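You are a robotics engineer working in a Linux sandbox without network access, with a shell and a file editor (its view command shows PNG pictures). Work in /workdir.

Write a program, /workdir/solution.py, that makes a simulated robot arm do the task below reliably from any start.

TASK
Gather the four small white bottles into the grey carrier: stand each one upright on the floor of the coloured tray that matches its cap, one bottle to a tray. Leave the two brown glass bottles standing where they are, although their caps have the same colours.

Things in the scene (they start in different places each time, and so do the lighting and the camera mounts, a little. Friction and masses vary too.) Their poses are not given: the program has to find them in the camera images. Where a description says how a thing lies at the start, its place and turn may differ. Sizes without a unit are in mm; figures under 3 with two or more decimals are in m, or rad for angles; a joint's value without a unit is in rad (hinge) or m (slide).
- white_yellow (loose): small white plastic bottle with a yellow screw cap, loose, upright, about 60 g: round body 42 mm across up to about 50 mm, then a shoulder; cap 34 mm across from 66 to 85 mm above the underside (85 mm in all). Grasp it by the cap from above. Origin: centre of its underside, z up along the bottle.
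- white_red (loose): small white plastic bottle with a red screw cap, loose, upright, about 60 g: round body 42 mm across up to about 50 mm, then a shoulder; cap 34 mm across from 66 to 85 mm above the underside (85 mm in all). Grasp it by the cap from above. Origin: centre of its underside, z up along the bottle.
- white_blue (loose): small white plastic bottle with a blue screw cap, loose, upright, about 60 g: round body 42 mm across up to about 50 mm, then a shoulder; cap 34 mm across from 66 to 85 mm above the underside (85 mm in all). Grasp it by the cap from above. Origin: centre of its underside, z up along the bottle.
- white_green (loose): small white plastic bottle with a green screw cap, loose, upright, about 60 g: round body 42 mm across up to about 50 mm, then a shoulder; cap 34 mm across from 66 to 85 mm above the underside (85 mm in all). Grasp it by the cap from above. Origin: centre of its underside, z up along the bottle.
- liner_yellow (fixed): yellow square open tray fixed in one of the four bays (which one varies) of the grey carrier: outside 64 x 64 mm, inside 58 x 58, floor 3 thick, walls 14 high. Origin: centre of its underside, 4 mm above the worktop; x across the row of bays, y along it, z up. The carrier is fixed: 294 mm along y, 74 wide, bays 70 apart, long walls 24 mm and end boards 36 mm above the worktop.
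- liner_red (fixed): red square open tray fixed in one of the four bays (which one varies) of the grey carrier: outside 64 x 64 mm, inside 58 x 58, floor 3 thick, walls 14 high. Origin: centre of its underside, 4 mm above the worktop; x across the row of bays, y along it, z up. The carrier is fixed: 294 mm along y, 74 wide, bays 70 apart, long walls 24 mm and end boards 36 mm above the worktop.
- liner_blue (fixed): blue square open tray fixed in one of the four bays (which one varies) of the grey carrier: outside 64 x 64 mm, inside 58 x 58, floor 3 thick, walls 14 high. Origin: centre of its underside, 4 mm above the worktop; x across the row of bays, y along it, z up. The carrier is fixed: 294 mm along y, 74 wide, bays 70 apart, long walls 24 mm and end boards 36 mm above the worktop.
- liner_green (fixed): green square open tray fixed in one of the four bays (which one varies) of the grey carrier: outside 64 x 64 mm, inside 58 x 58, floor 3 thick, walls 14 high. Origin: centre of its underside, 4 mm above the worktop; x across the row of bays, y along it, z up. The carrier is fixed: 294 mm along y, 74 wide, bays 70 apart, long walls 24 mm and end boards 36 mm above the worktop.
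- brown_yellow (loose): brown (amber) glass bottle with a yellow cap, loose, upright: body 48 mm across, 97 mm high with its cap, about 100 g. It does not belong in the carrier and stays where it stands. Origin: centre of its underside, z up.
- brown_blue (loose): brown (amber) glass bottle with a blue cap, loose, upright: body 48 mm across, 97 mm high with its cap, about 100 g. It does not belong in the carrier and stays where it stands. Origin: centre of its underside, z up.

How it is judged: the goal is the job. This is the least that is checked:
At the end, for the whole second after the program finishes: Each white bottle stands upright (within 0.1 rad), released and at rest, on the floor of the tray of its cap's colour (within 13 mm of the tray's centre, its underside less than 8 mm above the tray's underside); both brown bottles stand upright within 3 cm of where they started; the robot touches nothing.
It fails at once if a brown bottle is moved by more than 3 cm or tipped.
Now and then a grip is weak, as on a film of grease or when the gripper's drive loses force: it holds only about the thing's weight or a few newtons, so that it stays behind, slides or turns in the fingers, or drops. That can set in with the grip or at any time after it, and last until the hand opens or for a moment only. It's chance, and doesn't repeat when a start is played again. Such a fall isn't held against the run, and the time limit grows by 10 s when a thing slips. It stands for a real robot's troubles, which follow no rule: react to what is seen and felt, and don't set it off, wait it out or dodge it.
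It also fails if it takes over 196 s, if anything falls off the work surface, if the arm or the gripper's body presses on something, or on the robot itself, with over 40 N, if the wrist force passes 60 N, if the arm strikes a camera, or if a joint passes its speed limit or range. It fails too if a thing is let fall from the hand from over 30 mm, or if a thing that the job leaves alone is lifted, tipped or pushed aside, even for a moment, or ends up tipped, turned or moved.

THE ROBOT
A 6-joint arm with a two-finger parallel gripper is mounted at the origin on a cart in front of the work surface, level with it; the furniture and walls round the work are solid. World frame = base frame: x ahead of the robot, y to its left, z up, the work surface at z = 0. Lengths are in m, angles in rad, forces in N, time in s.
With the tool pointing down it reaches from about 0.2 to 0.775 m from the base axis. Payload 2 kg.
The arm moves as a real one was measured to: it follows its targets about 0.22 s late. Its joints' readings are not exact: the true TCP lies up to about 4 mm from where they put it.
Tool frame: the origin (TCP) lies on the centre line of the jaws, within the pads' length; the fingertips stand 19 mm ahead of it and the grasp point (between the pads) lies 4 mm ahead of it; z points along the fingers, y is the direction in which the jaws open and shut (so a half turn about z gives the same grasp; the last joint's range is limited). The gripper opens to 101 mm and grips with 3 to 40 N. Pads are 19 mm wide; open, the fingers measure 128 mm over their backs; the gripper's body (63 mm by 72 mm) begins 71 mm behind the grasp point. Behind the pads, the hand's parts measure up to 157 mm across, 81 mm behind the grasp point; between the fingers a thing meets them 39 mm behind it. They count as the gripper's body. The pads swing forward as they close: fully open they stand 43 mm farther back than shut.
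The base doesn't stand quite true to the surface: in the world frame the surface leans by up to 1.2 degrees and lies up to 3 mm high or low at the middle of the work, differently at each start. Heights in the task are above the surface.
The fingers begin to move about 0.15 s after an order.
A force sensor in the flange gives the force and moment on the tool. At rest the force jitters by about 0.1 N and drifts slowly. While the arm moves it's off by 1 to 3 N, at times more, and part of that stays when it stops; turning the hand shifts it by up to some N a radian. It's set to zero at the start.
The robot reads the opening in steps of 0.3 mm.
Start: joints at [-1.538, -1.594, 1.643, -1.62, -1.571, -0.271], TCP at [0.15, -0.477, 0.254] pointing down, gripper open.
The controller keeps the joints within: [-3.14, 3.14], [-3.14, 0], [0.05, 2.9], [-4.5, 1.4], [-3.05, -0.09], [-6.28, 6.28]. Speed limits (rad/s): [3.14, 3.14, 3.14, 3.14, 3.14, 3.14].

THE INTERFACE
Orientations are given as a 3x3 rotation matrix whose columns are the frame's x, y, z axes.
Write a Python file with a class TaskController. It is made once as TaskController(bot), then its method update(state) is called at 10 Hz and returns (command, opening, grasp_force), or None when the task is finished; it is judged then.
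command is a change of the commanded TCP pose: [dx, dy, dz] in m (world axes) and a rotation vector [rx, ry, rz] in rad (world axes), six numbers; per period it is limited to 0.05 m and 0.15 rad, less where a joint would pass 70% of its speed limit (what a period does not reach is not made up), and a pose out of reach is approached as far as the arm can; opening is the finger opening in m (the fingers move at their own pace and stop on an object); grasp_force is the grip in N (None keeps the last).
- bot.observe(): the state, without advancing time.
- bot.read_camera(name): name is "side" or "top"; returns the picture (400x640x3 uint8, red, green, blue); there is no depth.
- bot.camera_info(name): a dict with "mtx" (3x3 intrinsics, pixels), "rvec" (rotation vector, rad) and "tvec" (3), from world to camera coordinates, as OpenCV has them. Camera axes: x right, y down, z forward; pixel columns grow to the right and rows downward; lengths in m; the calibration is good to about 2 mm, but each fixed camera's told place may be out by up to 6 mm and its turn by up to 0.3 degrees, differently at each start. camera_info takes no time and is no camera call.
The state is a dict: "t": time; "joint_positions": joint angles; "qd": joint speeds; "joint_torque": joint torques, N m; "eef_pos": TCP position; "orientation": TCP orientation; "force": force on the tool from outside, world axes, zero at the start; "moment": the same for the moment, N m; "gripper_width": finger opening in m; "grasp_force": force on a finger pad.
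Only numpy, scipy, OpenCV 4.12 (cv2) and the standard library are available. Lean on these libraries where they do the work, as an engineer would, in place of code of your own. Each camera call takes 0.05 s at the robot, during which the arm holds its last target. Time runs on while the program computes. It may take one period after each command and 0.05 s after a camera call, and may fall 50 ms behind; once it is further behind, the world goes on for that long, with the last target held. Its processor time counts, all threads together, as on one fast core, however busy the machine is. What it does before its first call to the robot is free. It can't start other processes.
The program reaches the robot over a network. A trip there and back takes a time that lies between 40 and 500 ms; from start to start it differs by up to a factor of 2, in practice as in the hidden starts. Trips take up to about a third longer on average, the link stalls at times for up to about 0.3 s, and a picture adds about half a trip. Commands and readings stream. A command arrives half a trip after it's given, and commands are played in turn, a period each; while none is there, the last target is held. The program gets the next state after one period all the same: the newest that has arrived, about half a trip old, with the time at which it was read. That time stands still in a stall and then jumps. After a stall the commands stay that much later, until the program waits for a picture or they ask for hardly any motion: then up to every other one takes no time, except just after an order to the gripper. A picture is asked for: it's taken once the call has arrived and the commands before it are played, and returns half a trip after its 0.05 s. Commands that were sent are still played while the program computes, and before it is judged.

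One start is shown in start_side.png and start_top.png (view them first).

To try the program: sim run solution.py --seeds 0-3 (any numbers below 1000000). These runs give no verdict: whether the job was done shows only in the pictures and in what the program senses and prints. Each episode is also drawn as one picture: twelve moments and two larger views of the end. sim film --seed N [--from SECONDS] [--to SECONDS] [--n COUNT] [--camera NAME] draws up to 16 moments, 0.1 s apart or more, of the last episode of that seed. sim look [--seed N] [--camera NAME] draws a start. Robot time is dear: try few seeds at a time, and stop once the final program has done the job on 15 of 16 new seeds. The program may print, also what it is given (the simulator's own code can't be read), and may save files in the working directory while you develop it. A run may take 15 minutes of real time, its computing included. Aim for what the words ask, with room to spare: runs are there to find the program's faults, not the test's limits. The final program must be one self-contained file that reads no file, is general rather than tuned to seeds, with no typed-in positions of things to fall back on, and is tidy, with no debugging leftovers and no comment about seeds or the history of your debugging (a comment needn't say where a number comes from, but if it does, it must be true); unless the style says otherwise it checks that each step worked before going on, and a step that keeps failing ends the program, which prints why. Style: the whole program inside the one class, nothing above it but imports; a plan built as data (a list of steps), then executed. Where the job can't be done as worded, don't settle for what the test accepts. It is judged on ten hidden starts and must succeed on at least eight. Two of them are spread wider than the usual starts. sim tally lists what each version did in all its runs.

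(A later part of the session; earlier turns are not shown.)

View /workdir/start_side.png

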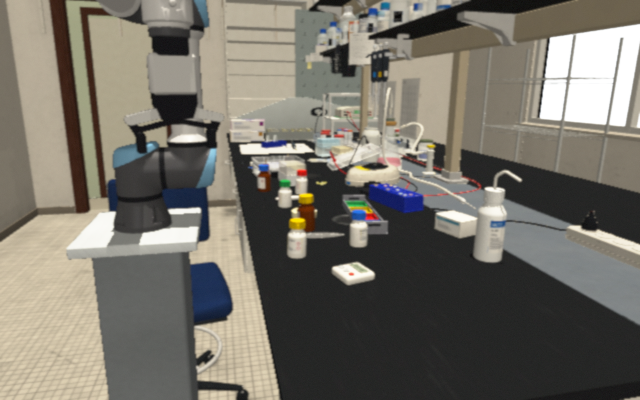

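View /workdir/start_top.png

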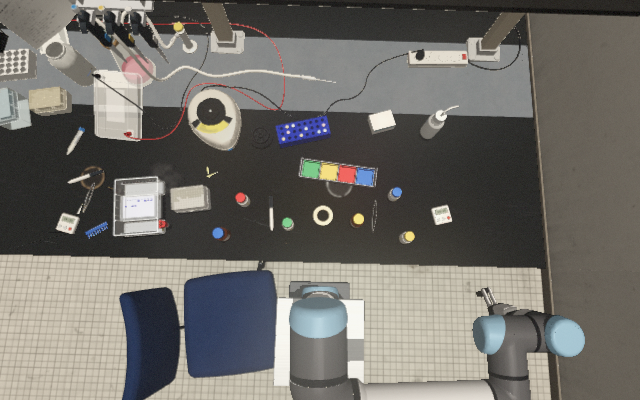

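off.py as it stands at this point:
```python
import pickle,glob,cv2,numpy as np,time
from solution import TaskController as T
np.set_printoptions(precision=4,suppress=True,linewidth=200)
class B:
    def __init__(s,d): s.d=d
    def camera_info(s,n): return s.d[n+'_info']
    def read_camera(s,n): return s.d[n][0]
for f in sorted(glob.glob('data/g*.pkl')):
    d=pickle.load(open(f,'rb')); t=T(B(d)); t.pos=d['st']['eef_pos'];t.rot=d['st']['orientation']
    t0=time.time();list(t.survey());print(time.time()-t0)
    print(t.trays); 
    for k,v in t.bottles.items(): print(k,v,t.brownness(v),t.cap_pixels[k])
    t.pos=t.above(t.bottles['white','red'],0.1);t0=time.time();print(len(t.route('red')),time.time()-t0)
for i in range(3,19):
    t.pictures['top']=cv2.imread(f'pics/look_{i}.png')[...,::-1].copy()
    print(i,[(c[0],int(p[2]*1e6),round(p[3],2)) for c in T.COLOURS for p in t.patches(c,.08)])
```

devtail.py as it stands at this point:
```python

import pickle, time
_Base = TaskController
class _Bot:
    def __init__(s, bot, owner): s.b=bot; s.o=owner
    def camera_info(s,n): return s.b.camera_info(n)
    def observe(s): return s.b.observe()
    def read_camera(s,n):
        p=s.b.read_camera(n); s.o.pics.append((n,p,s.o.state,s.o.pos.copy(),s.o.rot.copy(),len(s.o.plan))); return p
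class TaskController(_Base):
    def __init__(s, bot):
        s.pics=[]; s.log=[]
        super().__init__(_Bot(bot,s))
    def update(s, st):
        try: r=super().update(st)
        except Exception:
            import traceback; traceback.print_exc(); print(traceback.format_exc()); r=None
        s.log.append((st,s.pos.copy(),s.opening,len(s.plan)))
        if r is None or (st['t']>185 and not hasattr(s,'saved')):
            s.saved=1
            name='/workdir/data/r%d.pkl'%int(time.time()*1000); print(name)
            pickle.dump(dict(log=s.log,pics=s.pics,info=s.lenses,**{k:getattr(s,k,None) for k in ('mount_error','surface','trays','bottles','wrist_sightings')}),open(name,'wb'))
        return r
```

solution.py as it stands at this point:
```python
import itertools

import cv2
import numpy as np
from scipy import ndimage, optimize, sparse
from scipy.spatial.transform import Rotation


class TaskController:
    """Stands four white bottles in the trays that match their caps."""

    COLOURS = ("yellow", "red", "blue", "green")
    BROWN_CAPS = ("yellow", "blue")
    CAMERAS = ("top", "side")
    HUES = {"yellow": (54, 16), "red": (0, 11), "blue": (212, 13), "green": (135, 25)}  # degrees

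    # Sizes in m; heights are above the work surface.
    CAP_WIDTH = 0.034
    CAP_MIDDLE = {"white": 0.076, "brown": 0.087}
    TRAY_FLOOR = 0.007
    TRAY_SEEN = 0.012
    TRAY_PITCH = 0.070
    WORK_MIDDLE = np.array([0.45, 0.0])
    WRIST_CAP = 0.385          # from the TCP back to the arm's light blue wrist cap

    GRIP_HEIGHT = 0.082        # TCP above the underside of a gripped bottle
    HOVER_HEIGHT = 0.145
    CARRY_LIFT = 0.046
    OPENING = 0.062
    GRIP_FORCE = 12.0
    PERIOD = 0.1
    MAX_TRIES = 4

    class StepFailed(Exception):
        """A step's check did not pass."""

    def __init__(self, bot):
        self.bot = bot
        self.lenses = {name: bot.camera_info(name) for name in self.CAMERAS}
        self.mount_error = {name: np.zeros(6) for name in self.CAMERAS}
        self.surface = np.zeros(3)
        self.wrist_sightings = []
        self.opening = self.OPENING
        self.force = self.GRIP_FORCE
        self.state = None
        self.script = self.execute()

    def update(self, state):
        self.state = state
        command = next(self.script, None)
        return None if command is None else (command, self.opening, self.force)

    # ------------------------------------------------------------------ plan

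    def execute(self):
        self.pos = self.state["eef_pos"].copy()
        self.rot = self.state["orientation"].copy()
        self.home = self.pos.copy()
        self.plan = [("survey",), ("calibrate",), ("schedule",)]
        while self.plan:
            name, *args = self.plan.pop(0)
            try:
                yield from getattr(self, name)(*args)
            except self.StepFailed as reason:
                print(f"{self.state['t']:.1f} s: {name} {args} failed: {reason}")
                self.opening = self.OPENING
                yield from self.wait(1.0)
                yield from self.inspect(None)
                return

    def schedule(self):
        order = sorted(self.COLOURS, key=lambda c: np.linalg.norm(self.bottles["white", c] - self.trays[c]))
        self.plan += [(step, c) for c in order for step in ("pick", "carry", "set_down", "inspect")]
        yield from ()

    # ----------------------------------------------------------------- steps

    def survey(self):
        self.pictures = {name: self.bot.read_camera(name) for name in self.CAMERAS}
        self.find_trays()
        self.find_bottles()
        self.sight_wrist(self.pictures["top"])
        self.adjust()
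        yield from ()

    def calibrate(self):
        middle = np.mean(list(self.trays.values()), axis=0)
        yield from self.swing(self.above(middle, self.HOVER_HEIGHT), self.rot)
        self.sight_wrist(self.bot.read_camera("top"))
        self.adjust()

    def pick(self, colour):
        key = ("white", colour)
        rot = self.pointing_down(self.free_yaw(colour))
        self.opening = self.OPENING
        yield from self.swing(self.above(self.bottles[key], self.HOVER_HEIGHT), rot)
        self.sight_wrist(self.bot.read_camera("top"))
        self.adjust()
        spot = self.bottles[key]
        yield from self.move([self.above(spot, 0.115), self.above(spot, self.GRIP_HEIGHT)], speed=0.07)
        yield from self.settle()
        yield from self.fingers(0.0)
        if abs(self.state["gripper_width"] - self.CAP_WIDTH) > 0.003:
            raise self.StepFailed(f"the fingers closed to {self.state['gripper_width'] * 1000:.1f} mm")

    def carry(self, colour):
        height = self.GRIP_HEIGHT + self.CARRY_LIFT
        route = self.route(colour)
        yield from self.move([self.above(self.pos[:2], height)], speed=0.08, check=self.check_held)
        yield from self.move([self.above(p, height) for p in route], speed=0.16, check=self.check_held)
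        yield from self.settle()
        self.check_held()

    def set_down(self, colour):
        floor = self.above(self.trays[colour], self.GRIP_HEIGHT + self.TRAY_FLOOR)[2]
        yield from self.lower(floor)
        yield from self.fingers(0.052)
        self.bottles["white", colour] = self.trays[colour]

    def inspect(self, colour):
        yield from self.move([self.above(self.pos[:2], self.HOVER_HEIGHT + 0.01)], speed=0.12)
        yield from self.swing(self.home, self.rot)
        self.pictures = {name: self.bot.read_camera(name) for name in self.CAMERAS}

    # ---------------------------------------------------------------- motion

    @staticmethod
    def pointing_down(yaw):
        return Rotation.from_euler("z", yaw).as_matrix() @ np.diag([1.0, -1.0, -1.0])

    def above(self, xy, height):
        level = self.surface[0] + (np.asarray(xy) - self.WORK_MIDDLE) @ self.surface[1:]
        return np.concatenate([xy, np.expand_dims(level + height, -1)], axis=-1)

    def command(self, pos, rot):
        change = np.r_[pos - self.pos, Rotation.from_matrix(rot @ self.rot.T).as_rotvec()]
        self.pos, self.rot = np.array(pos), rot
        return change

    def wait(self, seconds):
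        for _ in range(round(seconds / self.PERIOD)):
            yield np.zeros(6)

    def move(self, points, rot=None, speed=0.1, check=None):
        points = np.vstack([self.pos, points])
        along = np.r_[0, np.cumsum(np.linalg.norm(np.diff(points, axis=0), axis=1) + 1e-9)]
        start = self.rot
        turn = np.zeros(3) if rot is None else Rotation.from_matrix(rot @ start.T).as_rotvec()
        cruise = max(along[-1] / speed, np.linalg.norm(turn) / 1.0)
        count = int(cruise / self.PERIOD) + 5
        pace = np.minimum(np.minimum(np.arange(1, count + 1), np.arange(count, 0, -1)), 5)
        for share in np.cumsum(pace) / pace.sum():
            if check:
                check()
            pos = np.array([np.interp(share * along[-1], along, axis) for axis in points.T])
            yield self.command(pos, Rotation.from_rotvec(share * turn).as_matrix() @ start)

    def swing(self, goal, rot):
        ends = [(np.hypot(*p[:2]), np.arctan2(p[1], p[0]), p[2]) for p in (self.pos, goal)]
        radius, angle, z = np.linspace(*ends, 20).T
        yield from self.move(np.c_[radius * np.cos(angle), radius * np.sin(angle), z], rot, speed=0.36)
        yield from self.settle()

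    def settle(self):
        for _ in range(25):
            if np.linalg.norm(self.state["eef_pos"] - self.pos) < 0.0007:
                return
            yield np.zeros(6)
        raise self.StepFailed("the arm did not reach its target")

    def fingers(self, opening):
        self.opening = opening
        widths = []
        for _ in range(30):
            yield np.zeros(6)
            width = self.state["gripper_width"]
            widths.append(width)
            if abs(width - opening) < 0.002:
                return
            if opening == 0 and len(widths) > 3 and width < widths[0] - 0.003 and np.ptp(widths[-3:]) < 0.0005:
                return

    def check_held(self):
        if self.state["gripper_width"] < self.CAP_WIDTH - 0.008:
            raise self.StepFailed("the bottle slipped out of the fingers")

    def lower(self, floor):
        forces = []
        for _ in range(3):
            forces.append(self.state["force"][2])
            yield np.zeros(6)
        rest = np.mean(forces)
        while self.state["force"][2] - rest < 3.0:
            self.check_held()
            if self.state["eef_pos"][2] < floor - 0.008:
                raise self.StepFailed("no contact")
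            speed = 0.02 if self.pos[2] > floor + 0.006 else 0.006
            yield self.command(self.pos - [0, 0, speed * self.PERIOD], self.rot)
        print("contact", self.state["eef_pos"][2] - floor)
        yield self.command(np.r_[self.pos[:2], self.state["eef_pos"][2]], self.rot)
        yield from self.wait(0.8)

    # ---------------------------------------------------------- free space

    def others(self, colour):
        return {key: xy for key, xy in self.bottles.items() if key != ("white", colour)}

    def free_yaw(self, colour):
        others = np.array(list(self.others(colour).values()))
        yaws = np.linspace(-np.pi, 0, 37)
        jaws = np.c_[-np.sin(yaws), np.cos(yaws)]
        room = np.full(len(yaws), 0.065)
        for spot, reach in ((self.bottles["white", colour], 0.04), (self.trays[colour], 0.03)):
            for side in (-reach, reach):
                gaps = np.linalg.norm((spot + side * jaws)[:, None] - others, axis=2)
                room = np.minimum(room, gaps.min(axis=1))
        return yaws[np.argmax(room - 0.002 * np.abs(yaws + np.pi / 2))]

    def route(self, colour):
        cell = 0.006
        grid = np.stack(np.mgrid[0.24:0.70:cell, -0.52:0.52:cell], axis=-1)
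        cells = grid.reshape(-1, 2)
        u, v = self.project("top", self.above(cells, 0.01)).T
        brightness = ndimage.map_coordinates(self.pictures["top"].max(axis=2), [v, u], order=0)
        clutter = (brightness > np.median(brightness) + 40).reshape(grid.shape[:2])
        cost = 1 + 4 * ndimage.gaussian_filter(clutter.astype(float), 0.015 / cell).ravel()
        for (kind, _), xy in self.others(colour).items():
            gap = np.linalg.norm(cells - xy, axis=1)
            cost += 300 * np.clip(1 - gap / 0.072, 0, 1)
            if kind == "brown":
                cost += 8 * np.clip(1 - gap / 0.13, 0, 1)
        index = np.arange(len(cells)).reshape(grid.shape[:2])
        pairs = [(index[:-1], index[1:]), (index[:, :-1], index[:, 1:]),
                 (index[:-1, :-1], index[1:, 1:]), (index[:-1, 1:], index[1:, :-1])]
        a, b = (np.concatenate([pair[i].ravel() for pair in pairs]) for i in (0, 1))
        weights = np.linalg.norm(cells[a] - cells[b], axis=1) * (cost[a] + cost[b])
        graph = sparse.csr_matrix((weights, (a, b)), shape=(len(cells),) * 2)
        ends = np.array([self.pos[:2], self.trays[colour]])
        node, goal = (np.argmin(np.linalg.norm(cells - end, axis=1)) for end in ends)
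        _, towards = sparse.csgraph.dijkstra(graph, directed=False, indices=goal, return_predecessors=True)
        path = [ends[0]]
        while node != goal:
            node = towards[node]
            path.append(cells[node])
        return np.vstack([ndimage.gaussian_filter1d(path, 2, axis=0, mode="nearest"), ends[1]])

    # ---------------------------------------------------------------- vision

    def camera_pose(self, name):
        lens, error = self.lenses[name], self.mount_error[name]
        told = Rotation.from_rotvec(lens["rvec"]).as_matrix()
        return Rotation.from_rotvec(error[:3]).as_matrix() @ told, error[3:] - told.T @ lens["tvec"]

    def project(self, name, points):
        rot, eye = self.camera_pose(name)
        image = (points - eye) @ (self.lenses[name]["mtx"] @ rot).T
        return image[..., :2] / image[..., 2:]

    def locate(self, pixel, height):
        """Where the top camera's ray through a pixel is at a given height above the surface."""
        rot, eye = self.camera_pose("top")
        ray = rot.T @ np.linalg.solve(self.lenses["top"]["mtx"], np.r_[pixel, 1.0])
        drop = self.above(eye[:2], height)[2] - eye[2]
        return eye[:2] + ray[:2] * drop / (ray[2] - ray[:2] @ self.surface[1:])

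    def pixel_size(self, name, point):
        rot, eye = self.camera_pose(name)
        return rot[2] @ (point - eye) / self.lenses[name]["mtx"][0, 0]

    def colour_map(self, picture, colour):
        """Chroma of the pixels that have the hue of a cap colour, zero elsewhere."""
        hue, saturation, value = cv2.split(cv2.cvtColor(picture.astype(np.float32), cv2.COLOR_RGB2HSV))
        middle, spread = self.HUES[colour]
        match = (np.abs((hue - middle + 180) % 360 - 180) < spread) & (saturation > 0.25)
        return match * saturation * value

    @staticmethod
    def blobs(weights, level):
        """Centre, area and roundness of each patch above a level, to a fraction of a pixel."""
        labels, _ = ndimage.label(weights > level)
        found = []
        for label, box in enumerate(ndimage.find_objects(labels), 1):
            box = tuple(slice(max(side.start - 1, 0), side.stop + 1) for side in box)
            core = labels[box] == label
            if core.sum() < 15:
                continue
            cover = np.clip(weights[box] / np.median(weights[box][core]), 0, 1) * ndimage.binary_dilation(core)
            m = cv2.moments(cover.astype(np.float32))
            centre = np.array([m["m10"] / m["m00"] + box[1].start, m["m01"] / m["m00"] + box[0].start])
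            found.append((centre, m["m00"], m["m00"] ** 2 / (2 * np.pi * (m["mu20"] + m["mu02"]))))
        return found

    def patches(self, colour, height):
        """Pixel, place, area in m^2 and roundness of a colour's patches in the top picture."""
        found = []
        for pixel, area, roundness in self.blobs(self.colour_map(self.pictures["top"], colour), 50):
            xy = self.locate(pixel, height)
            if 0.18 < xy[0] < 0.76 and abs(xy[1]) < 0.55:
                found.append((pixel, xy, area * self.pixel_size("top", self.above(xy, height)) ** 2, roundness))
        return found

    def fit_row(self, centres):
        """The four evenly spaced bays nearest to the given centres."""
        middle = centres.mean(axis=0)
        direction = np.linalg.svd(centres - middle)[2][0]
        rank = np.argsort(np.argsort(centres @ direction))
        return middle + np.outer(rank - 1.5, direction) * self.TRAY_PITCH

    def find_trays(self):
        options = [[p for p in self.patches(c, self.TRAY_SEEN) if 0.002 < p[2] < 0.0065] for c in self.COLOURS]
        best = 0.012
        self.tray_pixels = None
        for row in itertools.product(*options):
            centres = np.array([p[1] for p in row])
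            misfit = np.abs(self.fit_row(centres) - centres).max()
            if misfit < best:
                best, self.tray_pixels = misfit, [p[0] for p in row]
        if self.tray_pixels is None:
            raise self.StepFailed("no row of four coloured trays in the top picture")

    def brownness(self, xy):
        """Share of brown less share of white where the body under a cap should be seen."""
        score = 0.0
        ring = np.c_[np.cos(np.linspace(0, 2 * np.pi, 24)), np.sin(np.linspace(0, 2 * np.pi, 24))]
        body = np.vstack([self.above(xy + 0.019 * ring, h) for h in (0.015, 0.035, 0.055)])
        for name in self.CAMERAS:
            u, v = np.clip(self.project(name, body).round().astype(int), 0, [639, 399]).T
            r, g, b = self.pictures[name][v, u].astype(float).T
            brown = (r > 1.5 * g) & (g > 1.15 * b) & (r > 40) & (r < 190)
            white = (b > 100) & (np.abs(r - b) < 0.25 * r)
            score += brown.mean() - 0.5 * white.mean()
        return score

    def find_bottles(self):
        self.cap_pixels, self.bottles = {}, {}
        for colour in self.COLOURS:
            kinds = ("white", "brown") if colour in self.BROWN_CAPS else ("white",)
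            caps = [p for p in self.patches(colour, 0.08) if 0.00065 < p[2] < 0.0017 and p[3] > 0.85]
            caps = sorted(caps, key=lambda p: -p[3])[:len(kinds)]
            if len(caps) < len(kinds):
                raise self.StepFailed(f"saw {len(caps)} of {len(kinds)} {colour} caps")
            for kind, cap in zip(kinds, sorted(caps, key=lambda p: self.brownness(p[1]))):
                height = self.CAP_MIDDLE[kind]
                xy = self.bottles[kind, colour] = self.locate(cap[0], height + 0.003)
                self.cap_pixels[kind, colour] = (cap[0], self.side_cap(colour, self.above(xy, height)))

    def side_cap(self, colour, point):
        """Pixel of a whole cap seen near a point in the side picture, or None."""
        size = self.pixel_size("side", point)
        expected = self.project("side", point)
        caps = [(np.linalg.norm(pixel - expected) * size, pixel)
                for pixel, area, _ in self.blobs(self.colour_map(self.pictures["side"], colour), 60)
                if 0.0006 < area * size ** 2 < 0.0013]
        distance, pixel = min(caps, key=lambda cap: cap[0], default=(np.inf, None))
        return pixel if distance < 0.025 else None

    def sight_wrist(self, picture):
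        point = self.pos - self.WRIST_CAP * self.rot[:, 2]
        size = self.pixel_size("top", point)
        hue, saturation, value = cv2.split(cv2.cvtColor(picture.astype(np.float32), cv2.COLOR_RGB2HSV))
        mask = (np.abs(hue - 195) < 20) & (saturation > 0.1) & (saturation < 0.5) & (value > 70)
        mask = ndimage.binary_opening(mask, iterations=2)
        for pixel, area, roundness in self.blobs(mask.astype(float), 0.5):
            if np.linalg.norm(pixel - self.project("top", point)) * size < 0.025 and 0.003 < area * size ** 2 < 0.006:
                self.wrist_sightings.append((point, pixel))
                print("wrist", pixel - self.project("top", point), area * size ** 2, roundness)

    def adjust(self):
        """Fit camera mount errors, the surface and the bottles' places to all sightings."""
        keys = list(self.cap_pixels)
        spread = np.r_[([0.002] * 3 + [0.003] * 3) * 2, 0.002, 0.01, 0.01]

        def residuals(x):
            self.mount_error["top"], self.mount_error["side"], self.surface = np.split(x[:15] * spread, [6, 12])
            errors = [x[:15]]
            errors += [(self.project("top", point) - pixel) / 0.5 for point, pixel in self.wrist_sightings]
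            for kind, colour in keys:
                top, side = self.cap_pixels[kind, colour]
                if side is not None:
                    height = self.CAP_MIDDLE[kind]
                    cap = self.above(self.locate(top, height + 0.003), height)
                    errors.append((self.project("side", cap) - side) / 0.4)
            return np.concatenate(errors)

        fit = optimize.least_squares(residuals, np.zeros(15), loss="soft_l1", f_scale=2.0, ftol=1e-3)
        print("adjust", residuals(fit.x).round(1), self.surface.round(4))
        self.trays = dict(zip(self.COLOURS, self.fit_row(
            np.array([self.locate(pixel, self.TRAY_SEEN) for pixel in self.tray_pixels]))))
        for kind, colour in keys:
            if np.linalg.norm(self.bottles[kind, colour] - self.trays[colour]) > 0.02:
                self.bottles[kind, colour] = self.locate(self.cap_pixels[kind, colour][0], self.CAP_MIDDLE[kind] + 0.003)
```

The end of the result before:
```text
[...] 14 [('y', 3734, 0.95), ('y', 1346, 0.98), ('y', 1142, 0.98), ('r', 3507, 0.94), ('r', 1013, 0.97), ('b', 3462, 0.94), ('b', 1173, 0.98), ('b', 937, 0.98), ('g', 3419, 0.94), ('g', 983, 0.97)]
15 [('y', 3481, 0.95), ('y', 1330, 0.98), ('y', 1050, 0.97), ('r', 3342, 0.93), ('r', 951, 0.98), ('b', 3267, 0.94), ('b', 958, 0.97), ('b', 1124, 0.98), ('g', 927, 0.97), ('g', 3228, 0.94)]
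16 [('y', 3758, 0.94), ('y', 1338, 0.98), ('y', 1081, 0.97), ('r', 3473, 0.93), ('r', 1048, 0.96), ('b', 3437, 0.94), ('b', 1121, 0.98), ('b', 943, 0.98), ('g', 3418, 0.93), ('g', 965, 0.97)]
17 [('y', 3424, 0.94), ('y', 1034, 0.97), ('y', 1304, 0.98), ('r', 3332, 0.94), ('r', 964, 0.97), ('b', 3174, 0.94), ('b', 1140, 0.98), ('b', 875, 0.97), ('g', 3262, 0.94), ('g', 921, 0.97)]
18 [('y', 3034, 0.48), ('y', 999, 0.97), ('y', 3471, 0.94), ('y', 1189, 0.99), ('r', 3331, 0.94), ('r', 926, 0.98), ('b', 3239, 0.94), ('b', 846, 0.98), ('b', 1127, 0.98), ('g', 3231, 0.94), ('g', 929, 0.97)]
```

```bash
cd /workdir; python3 - <<'E'
s=open('solution.py').read()
s=s.replace('''        self.mount_error = {name: np.zeros(6) for name in self.CAMERAS}
''','''        self.poses = {name: self.camera_pose(name, np.zeros(6)) for name in self.CAMERAS}
''')
s=s.replace('''    def camera_pose(self, name):
        lens, error = self.lenses[name], self.mount_error[name]
        told = Rotation.from_rotvec(lens["rvec"]).as_matrix()
        return Rotation.from_rotvec(error[:3]).as_matrix() @ told, error[3:] - told.T @ lens["tvec"]
''','''    def camera_pose(self, name, error):
        """Rotation and place of a camera, given its mount's error in turn and in place."""
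        told = cv2.Rodrigues(self.lenses[name]["rvec"])[0]
        return cv2.Rodrigues(error[:3])[0] @ told, error[3:] - told.T @ self.lenses[name]["tvec"]
''')
s=s.replace("self.camera_pose(name)\n","self.poses[name]\n").replace('self.camera_pose("top")\n','self.poses["top"]\n')
s=s.replace('''            self.mount_error["top"], self.mount_error["side"], self.surface = np.split(x[:15] * spread, [6, 12])
            errors = [x[:15]]
''','''            *mounts, self.surface = np.split(x * spread, [6, 12])
            self.poses = {name: self.camera_pose(name, error) for name, error in zip(self.CAMERAS, mounts)}
            errors = [x]
''')
s=s.replace("0.24:0.70:cell","0.24:0.78:cell").replace("xy[0] < 0.76","xy[0] < 0.79").replace("p[3] > 0.85","p[3] > 0.9")
open('solution.py','w').write(s)
E
sed -i "s/'mount_error'/'poses'/" devtail.py; python3 off.py | head -2; cat solution.py devtail.py > dev.py; time sim run dev.py --seeds 0-1
```

```text
adjust [-0.8 -0.9  0.1  0.7 -0.7  0.6 -0.5  0.6  0.  -0.7  0.7  0.2 -0.5 -0.9 -0.1 -0.5 -0.2  0.1 -0.1 -0.5 -0.5  0.2  0.1 -1.1 -0.4  2.1  0.9] [-0.0011 -0.0093 -0.0009]
0.4927034378051758
seed 0: ran (95.71 s, 0.08 s of it while the program computed)
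  peaks (forces smoothed over 0.04 s; joint_speed as a share of its limit): {'wrist_N': 33.68, 'joint_speed': 0.32}
  printed:
    adjust [ 0.3  0.3  0.9 -0.2  0.3 -0.2  0.1 -1.2 -0.1  0.2 -0.3 -0.   0.2  0.1
      1.3  0.2  0.2 -1.2 -0.1  1.6 -0.4  0.2 -0.  -0.2  0.4] [0.0004 0.0005 0.0134]
    wrist [-0.93179018  4.2863463 ] 0.004401060475633074 0.9977746926576115
    adjust [-0.4  0.2  0.1  2.1 -0.2  0.4  0.1 -2.7  0.1  1.8 -0.8  0.2  0.4  0.1
      1.3  0.4 -1.5  0.3  0.2 -0.9 -0.2  1.4 -0.3  0.7 -0.1 -0.5  0.5] [0.0007 0.0014 0.0128]
    wrist [2.94524719 0.42029751] 0.0044691221078037744 0.9932114430187592
    adjust [-0.5  0.8  0.1  1.7  0.5  1.8  0.  -2.5  0.1  1.6 -0.8  0.3  0.3  0.1
      1.3  2.9 -0.9 -2.3 -0.3  0.2  0.2 -1.  -0.1  1.5 -0.3  0.7 -0.1 -0.5
      0.4] [0.0006 0.0013 0.0128]
    contact 0.013750443038391555
    wrist [-3.28704274 -0.92672417] 0.004416824921021848 0.9984207308142344
    adjust [-0.3  0.6 -0.   0.9 -0.4  3.7  0.1 -2.2  0.2  1.5 -1.3  0.4  0.5  0.2
      1.1  0.5 -1.2 -3.4 -0.7  3.5  0.7 -0.1  0.2 -1.5 -0.1  1.8 -0.4  1.6
     -0.3 -0.7  0.6] [0.001  0.0022 0.0111]
    contact 0.009730111047901335
    wrist [-4.02385387  0.14662804] 0.004763523859584373 0.9948137292567732
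    adjust [ 0.1  0.1 -0.2  0.  -0.6  7.5  0.1 -1.7  0.3  1.2 -2.   0.4  0.7  0.3
      0.9 -0.5 -0.5 -2.1 -0.1  1.2 -0.3  3.   0.3 -0.3  0.2 -2.   0.   2.2
     -0.4  3.2 -0.4 -1.   0.6] [0.0014 0.0029 0.0089]
    contact 0.0009424452643470027
    wrist [1.10984606 0.20537734] 0.004779413299941481 0.9899681688980462
    adjust [ 0.2  0.3 -0.2 -0.2 -0.6  8.4  0.1 -1.6  0.3  1.1 -2.   0.5  0.7  0.3
      0.8 -0.1 -0.3 -1.   0.1  1.3 -0.6  2.4  0.4 -1.  -0.1 -0.4  0.2 -2.
      0.   2.3 -0.4  3.5 -0.4 -1.1  0.7] [0.0014 0.0028 0.0085]
    contact 0.005293350559577484
    /workdir/data/r1799216304183.pkl
seed 1: ran (85.85 s, 0.12 s of it while the program computed)
  peaks (forces smoothed over 0.04 s; joint_speed as a share of its limit): {'wrist_N': 31.03, 'joint_speed': 0.22}
  printed:
    adjust [-0.8 -0.8  0.1  0.7 -0.7  0.6 -0.5  0.6  0.  -0.7  0.7  0.2 -0.5 -0.9
     -0.1 -0.5 -0.2  0.1 -0.1 -0.5 -0.5  0.2  0.1 -1.1 -0.3  2.1  0.9] [-0.0011 -0.0092 -0.001 ]
    wrist [-1.96318221  6.15831317] 0.0043194913511703055 0.9970932650706578
    adjust [-1.  -0.9 -0.9  4.4 -1.9  1.6 -0.5 -0.8  0.2  2.2 -0.2  0.5 -0.2 -0.8
     -0.2  0.7 -1.9 -0.4 -0.2 -0.1 -0.  -0.7 -0.5  0.5  0.1 -0.5 -0.5  2.2
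      0.9] [-0.0003 -0.0075 -0.0018]
    wrist [0.19201114 0.09174702] 0.004322714528236646 0.9978765014641221
    adjust [-1.  -0.9 -0.9  4.5 -1.8  1.6 -0.6 -0.8  0.2  2.2 -0.2  0.5 -0.2 -0.8
     -0.2  0.9 -1.8 -0.2 -0.1 -0.4 -0.2 -0.1 -0.  -0.7 -0.5  0.5  0.1 -0.5
     -0.5  2.2  0.9] [-0.0004 -0.0076 -0.0017]
    contact 0.008720072799687381
    wrist [-1.72732353 -0.88875818] 0.004301810836107782 0.9977389690747052
    adjust [-1.1 -0.8 -1.1  3.7 -2.1  3.  -0.5 -0.5  0.3  2.  -0.4  0.6 -0.1 -0.7
     -0.3  0.  -2.1 -0.9 -0.7  2.2  0.8 -0.4 -0.3 -0.3  0.  -0.8 -0.4  0.5
      0.1 -0.2 -0.5  2.   0.9] [-0.0002 -0.0069 -0.0028]
    contact 0.008041226817592131
    wrist [-3.40322872 -0.31908147] 0.0045477458210831075 0.9964595560836947
    adjust [-0.9 -0.8 -2.2  2.4 -2.1  7.3 -0.5 -0.   0.5  1.8 -0.8  0.8  0.1 -0.5
     -0.5 -0.5 -1.  -1.  -0.6  0.7 -0.   2.9  0.1 -0.3 -0.4 -0.8  0.2 -0.8
     -0.3  0.3  0.1  0.4 -0.5  1.5  0.8] [ 0.0001 -0.0053 -0.0054]
    contact 0.009883140642322985
    wrist [ 2.69589875 -1.31678009] 0.004904813189334514 0.9910237167517641
    adjust [-0.6 -0.4 -2.   1.5 -2.  10.4 -0.4  0.5  0.8  1.5 -1.3  1.1  0.2 -0.5
     -0.7  0.3 -0.5 -0.  -0.9  0.6 -0.8  1.3 -0.2 -1.   1.3 -0.3 -0.4 -1.3
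      0.3 -1.1 -0.3  0.3  0.   0.9 -0.5  1.2  0.8] [ 0.0003 -0.0045 -0.0069]
    contact 0.006150651813174715
    /workdir/data/r1799216264041.pkl
seed 0 drawn, picture: /workdir/pics/film_5_0.png
seed 1 drawn, picture: /workdir/pics/film_5_1.png
2 run

real	5m17.746s
user	0m0.074s
sys	0m0.018s
```

View /workdir/pics/film_5_0.png

```bash
cd /workdir; cat > a1.py <<'E'
import pickle,glob,cv2,numpy as np
from scipy.optimize import least_squares
import matplotlib; matplotlib.use('Agg'); import matplotlib.pyplot as plt
np.set_printoptions(precision=4,suppress=True,linewidth=200)
fs=sorted(glob.glob('data/r*.pkl'))
fig,ax=plt.subplots(4,1,figsize=(20,12))
tiles=[]
for j,f in enumerate(fs):
    d=pickle.load(open(f,'rb'));L=d['log']
    t=[l[0]['t'] for l in L]
    ax[2*j].plot(t,[l[0]['force'] for l in L]);ax[2*j].grid()
    ax[2*j+1].plot(t,[l[0]['eef_pos'][2] for l in L],t,[l[1][2] for l in L],t,[l[0]['gripper_width'] for l in L]);ax[2*j+1].set_ylim(0,.17);ax[2*j+1].grid()
    i=d['info']['top'];row=[]
    for n,p,st,pos,rot,_ in d['pics']:
        if n=='top':
            uv=cv2.projectPoints((pos-.385*rot[:,2])[None],i['rvec'],i['tvec'],i['mtx'],None)[0].ravel()
            im=cv2.resize(cv2.getRectSubPix(p,(60,60),tuple(uv)),None,fx=3,fy=3);cv2.circle(im,(90,90),2,(255,0,0),-1);row.append(im)
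    tiles.append(np.hstack(row))
plt.tight_layout();plt.savefig('v.png');cv2.imwrite('v2.png',np.vstack(tiles)[...,::-1])
E
python3 a1.py
```

View /workdir/v.png

View /workdir/v2.png

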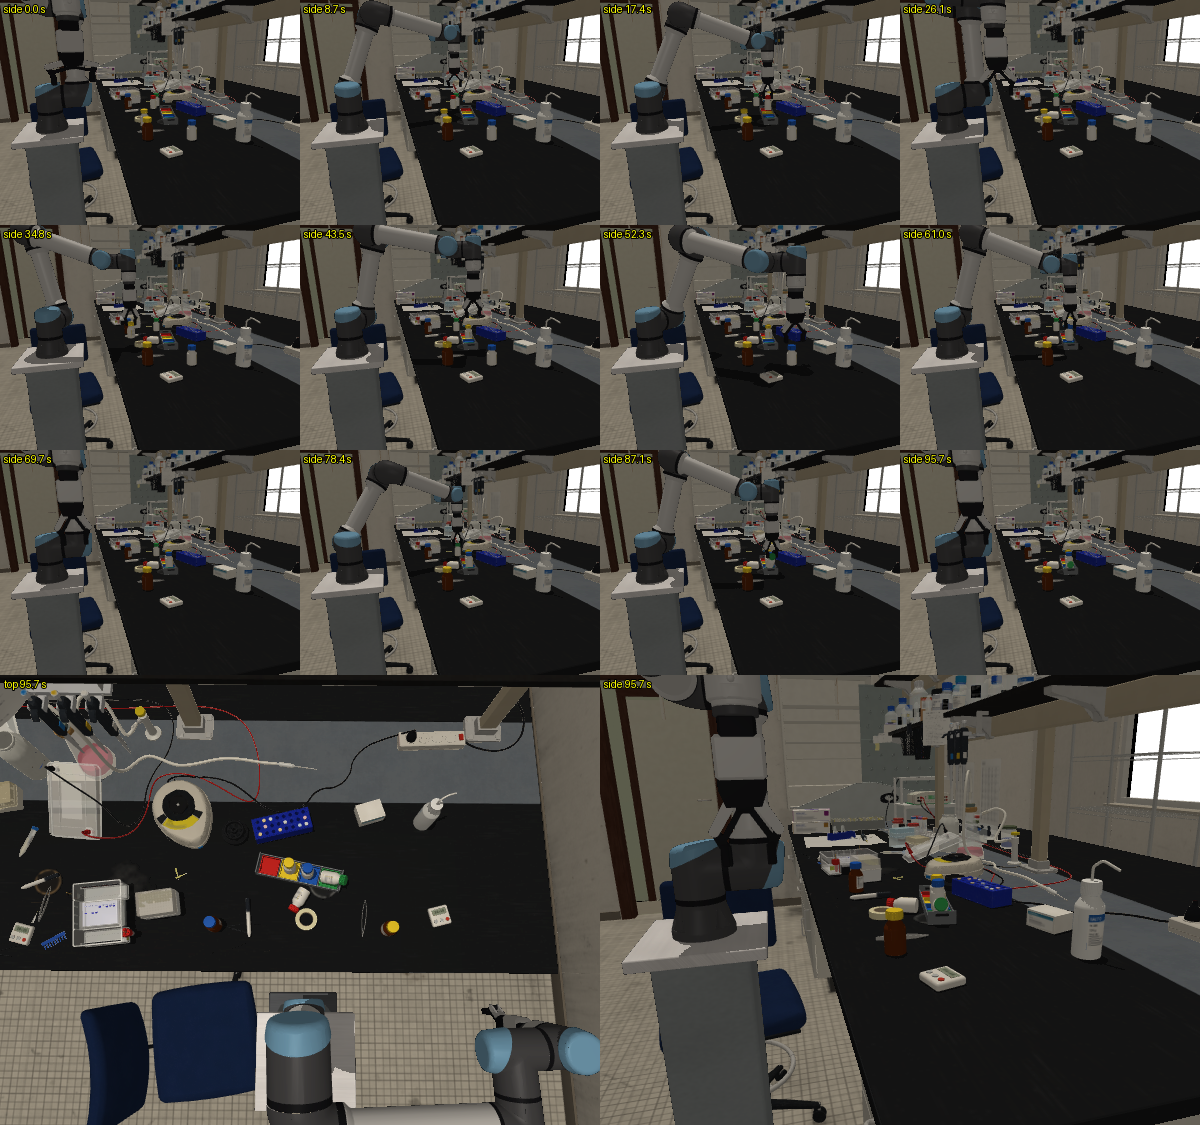

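```text
Traceback (most recent call last):
  File "/workdir/a1.py", line 3, in <module>
    import matplotlib; matplotlib.use('Agg'); import matplotlib.pyplot as plt
    ^^^^^^^^^^^^^^^^^
ModuleNotFoundError: No module named 'matplotlib'
```

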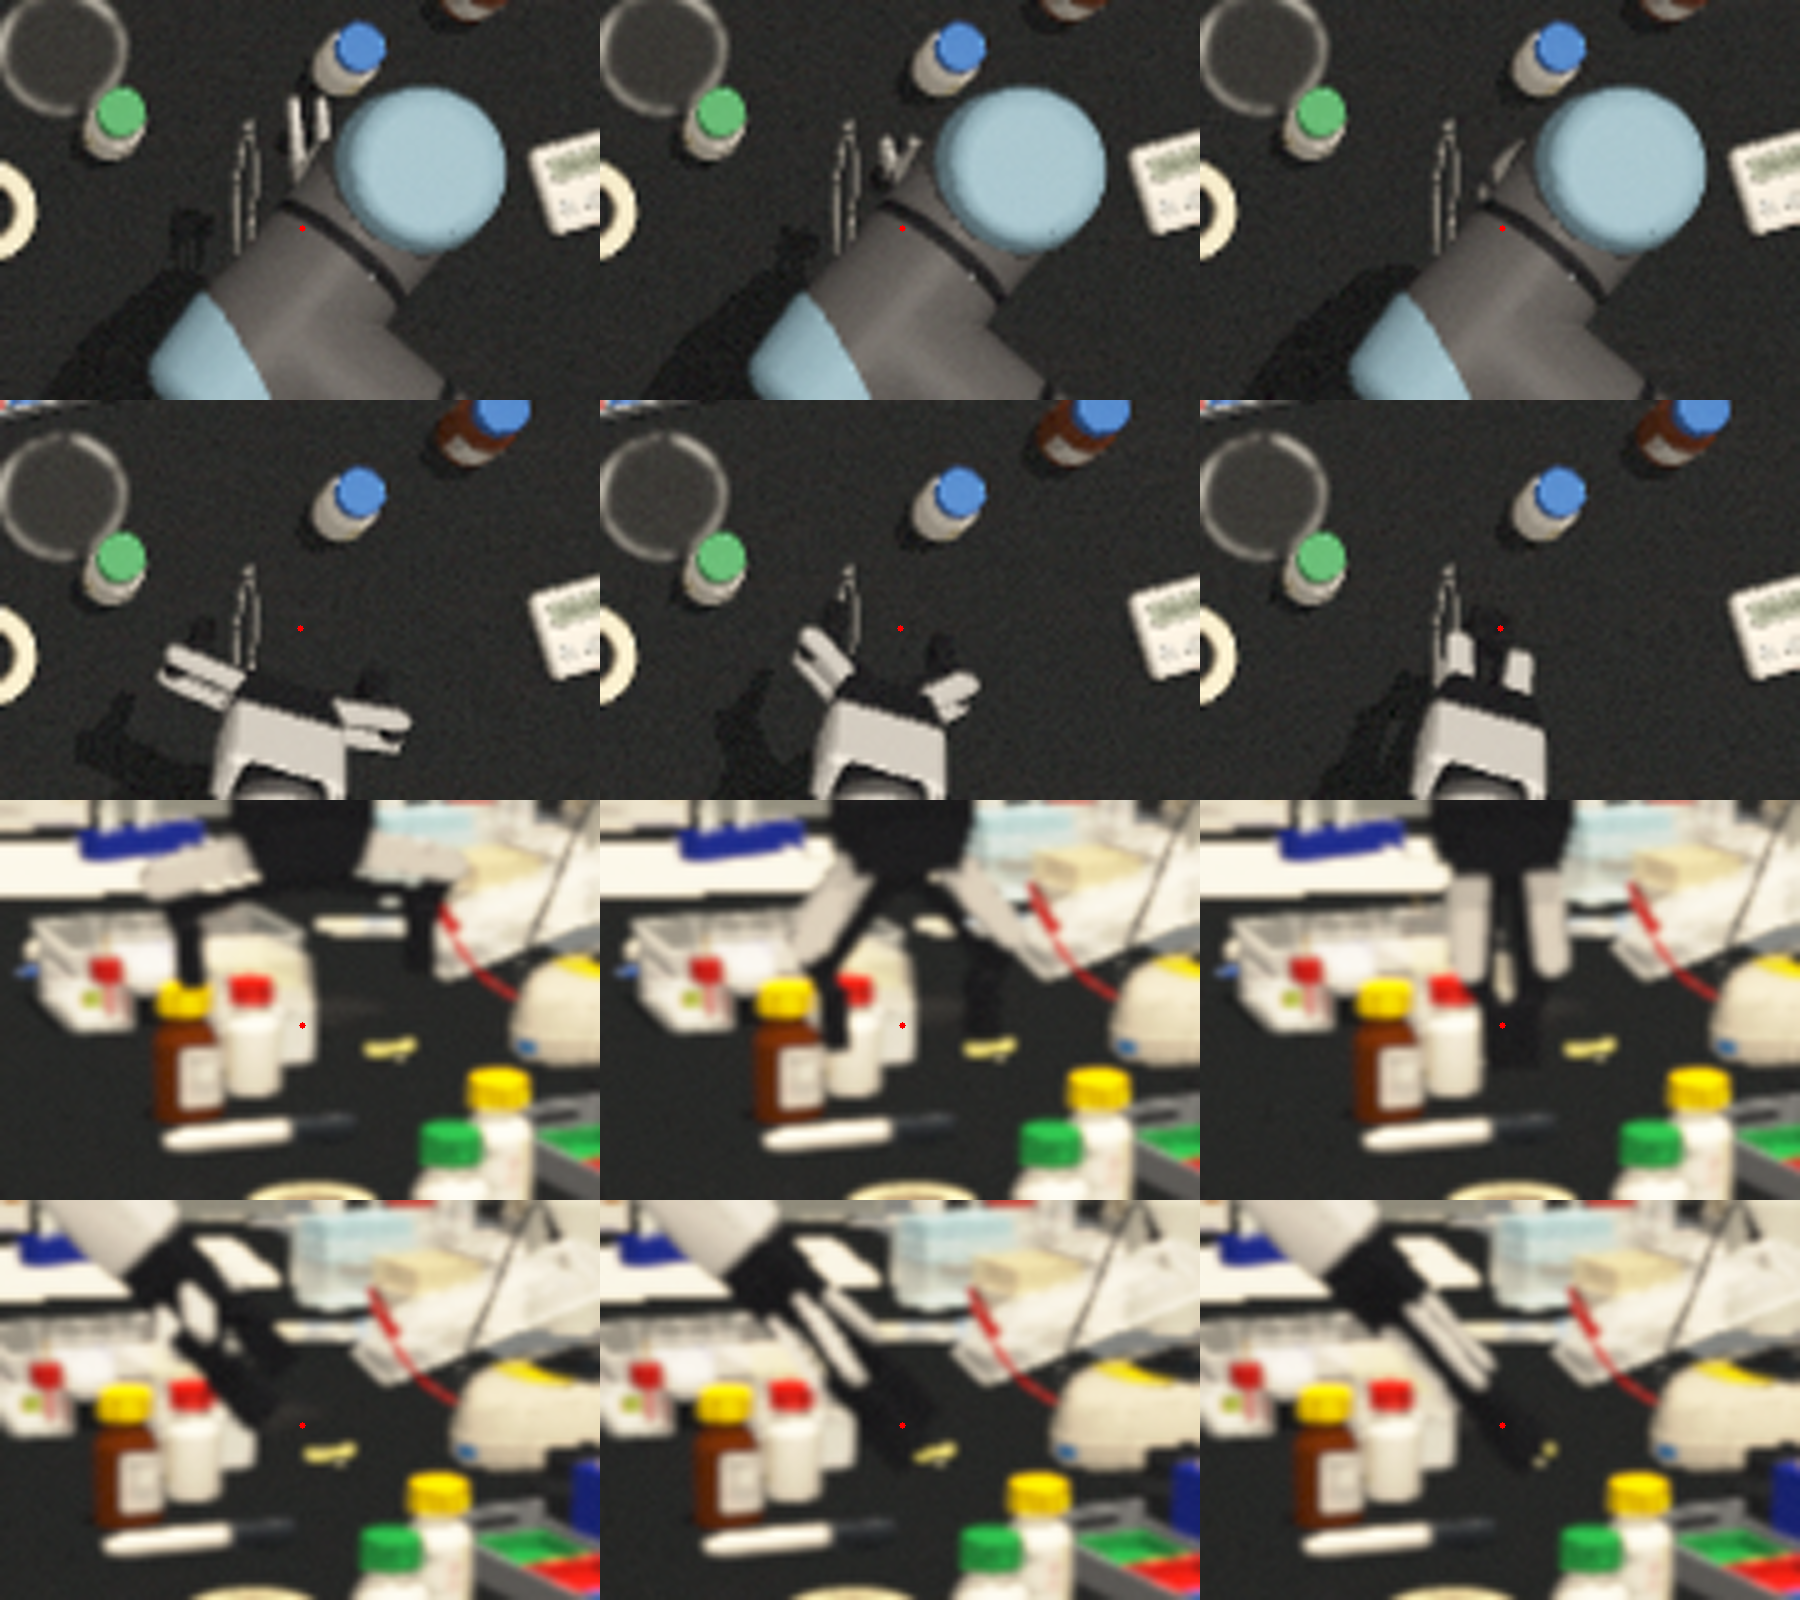

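```text
The path /workdir/v2.png does not exist. Please provide a valid path.
```

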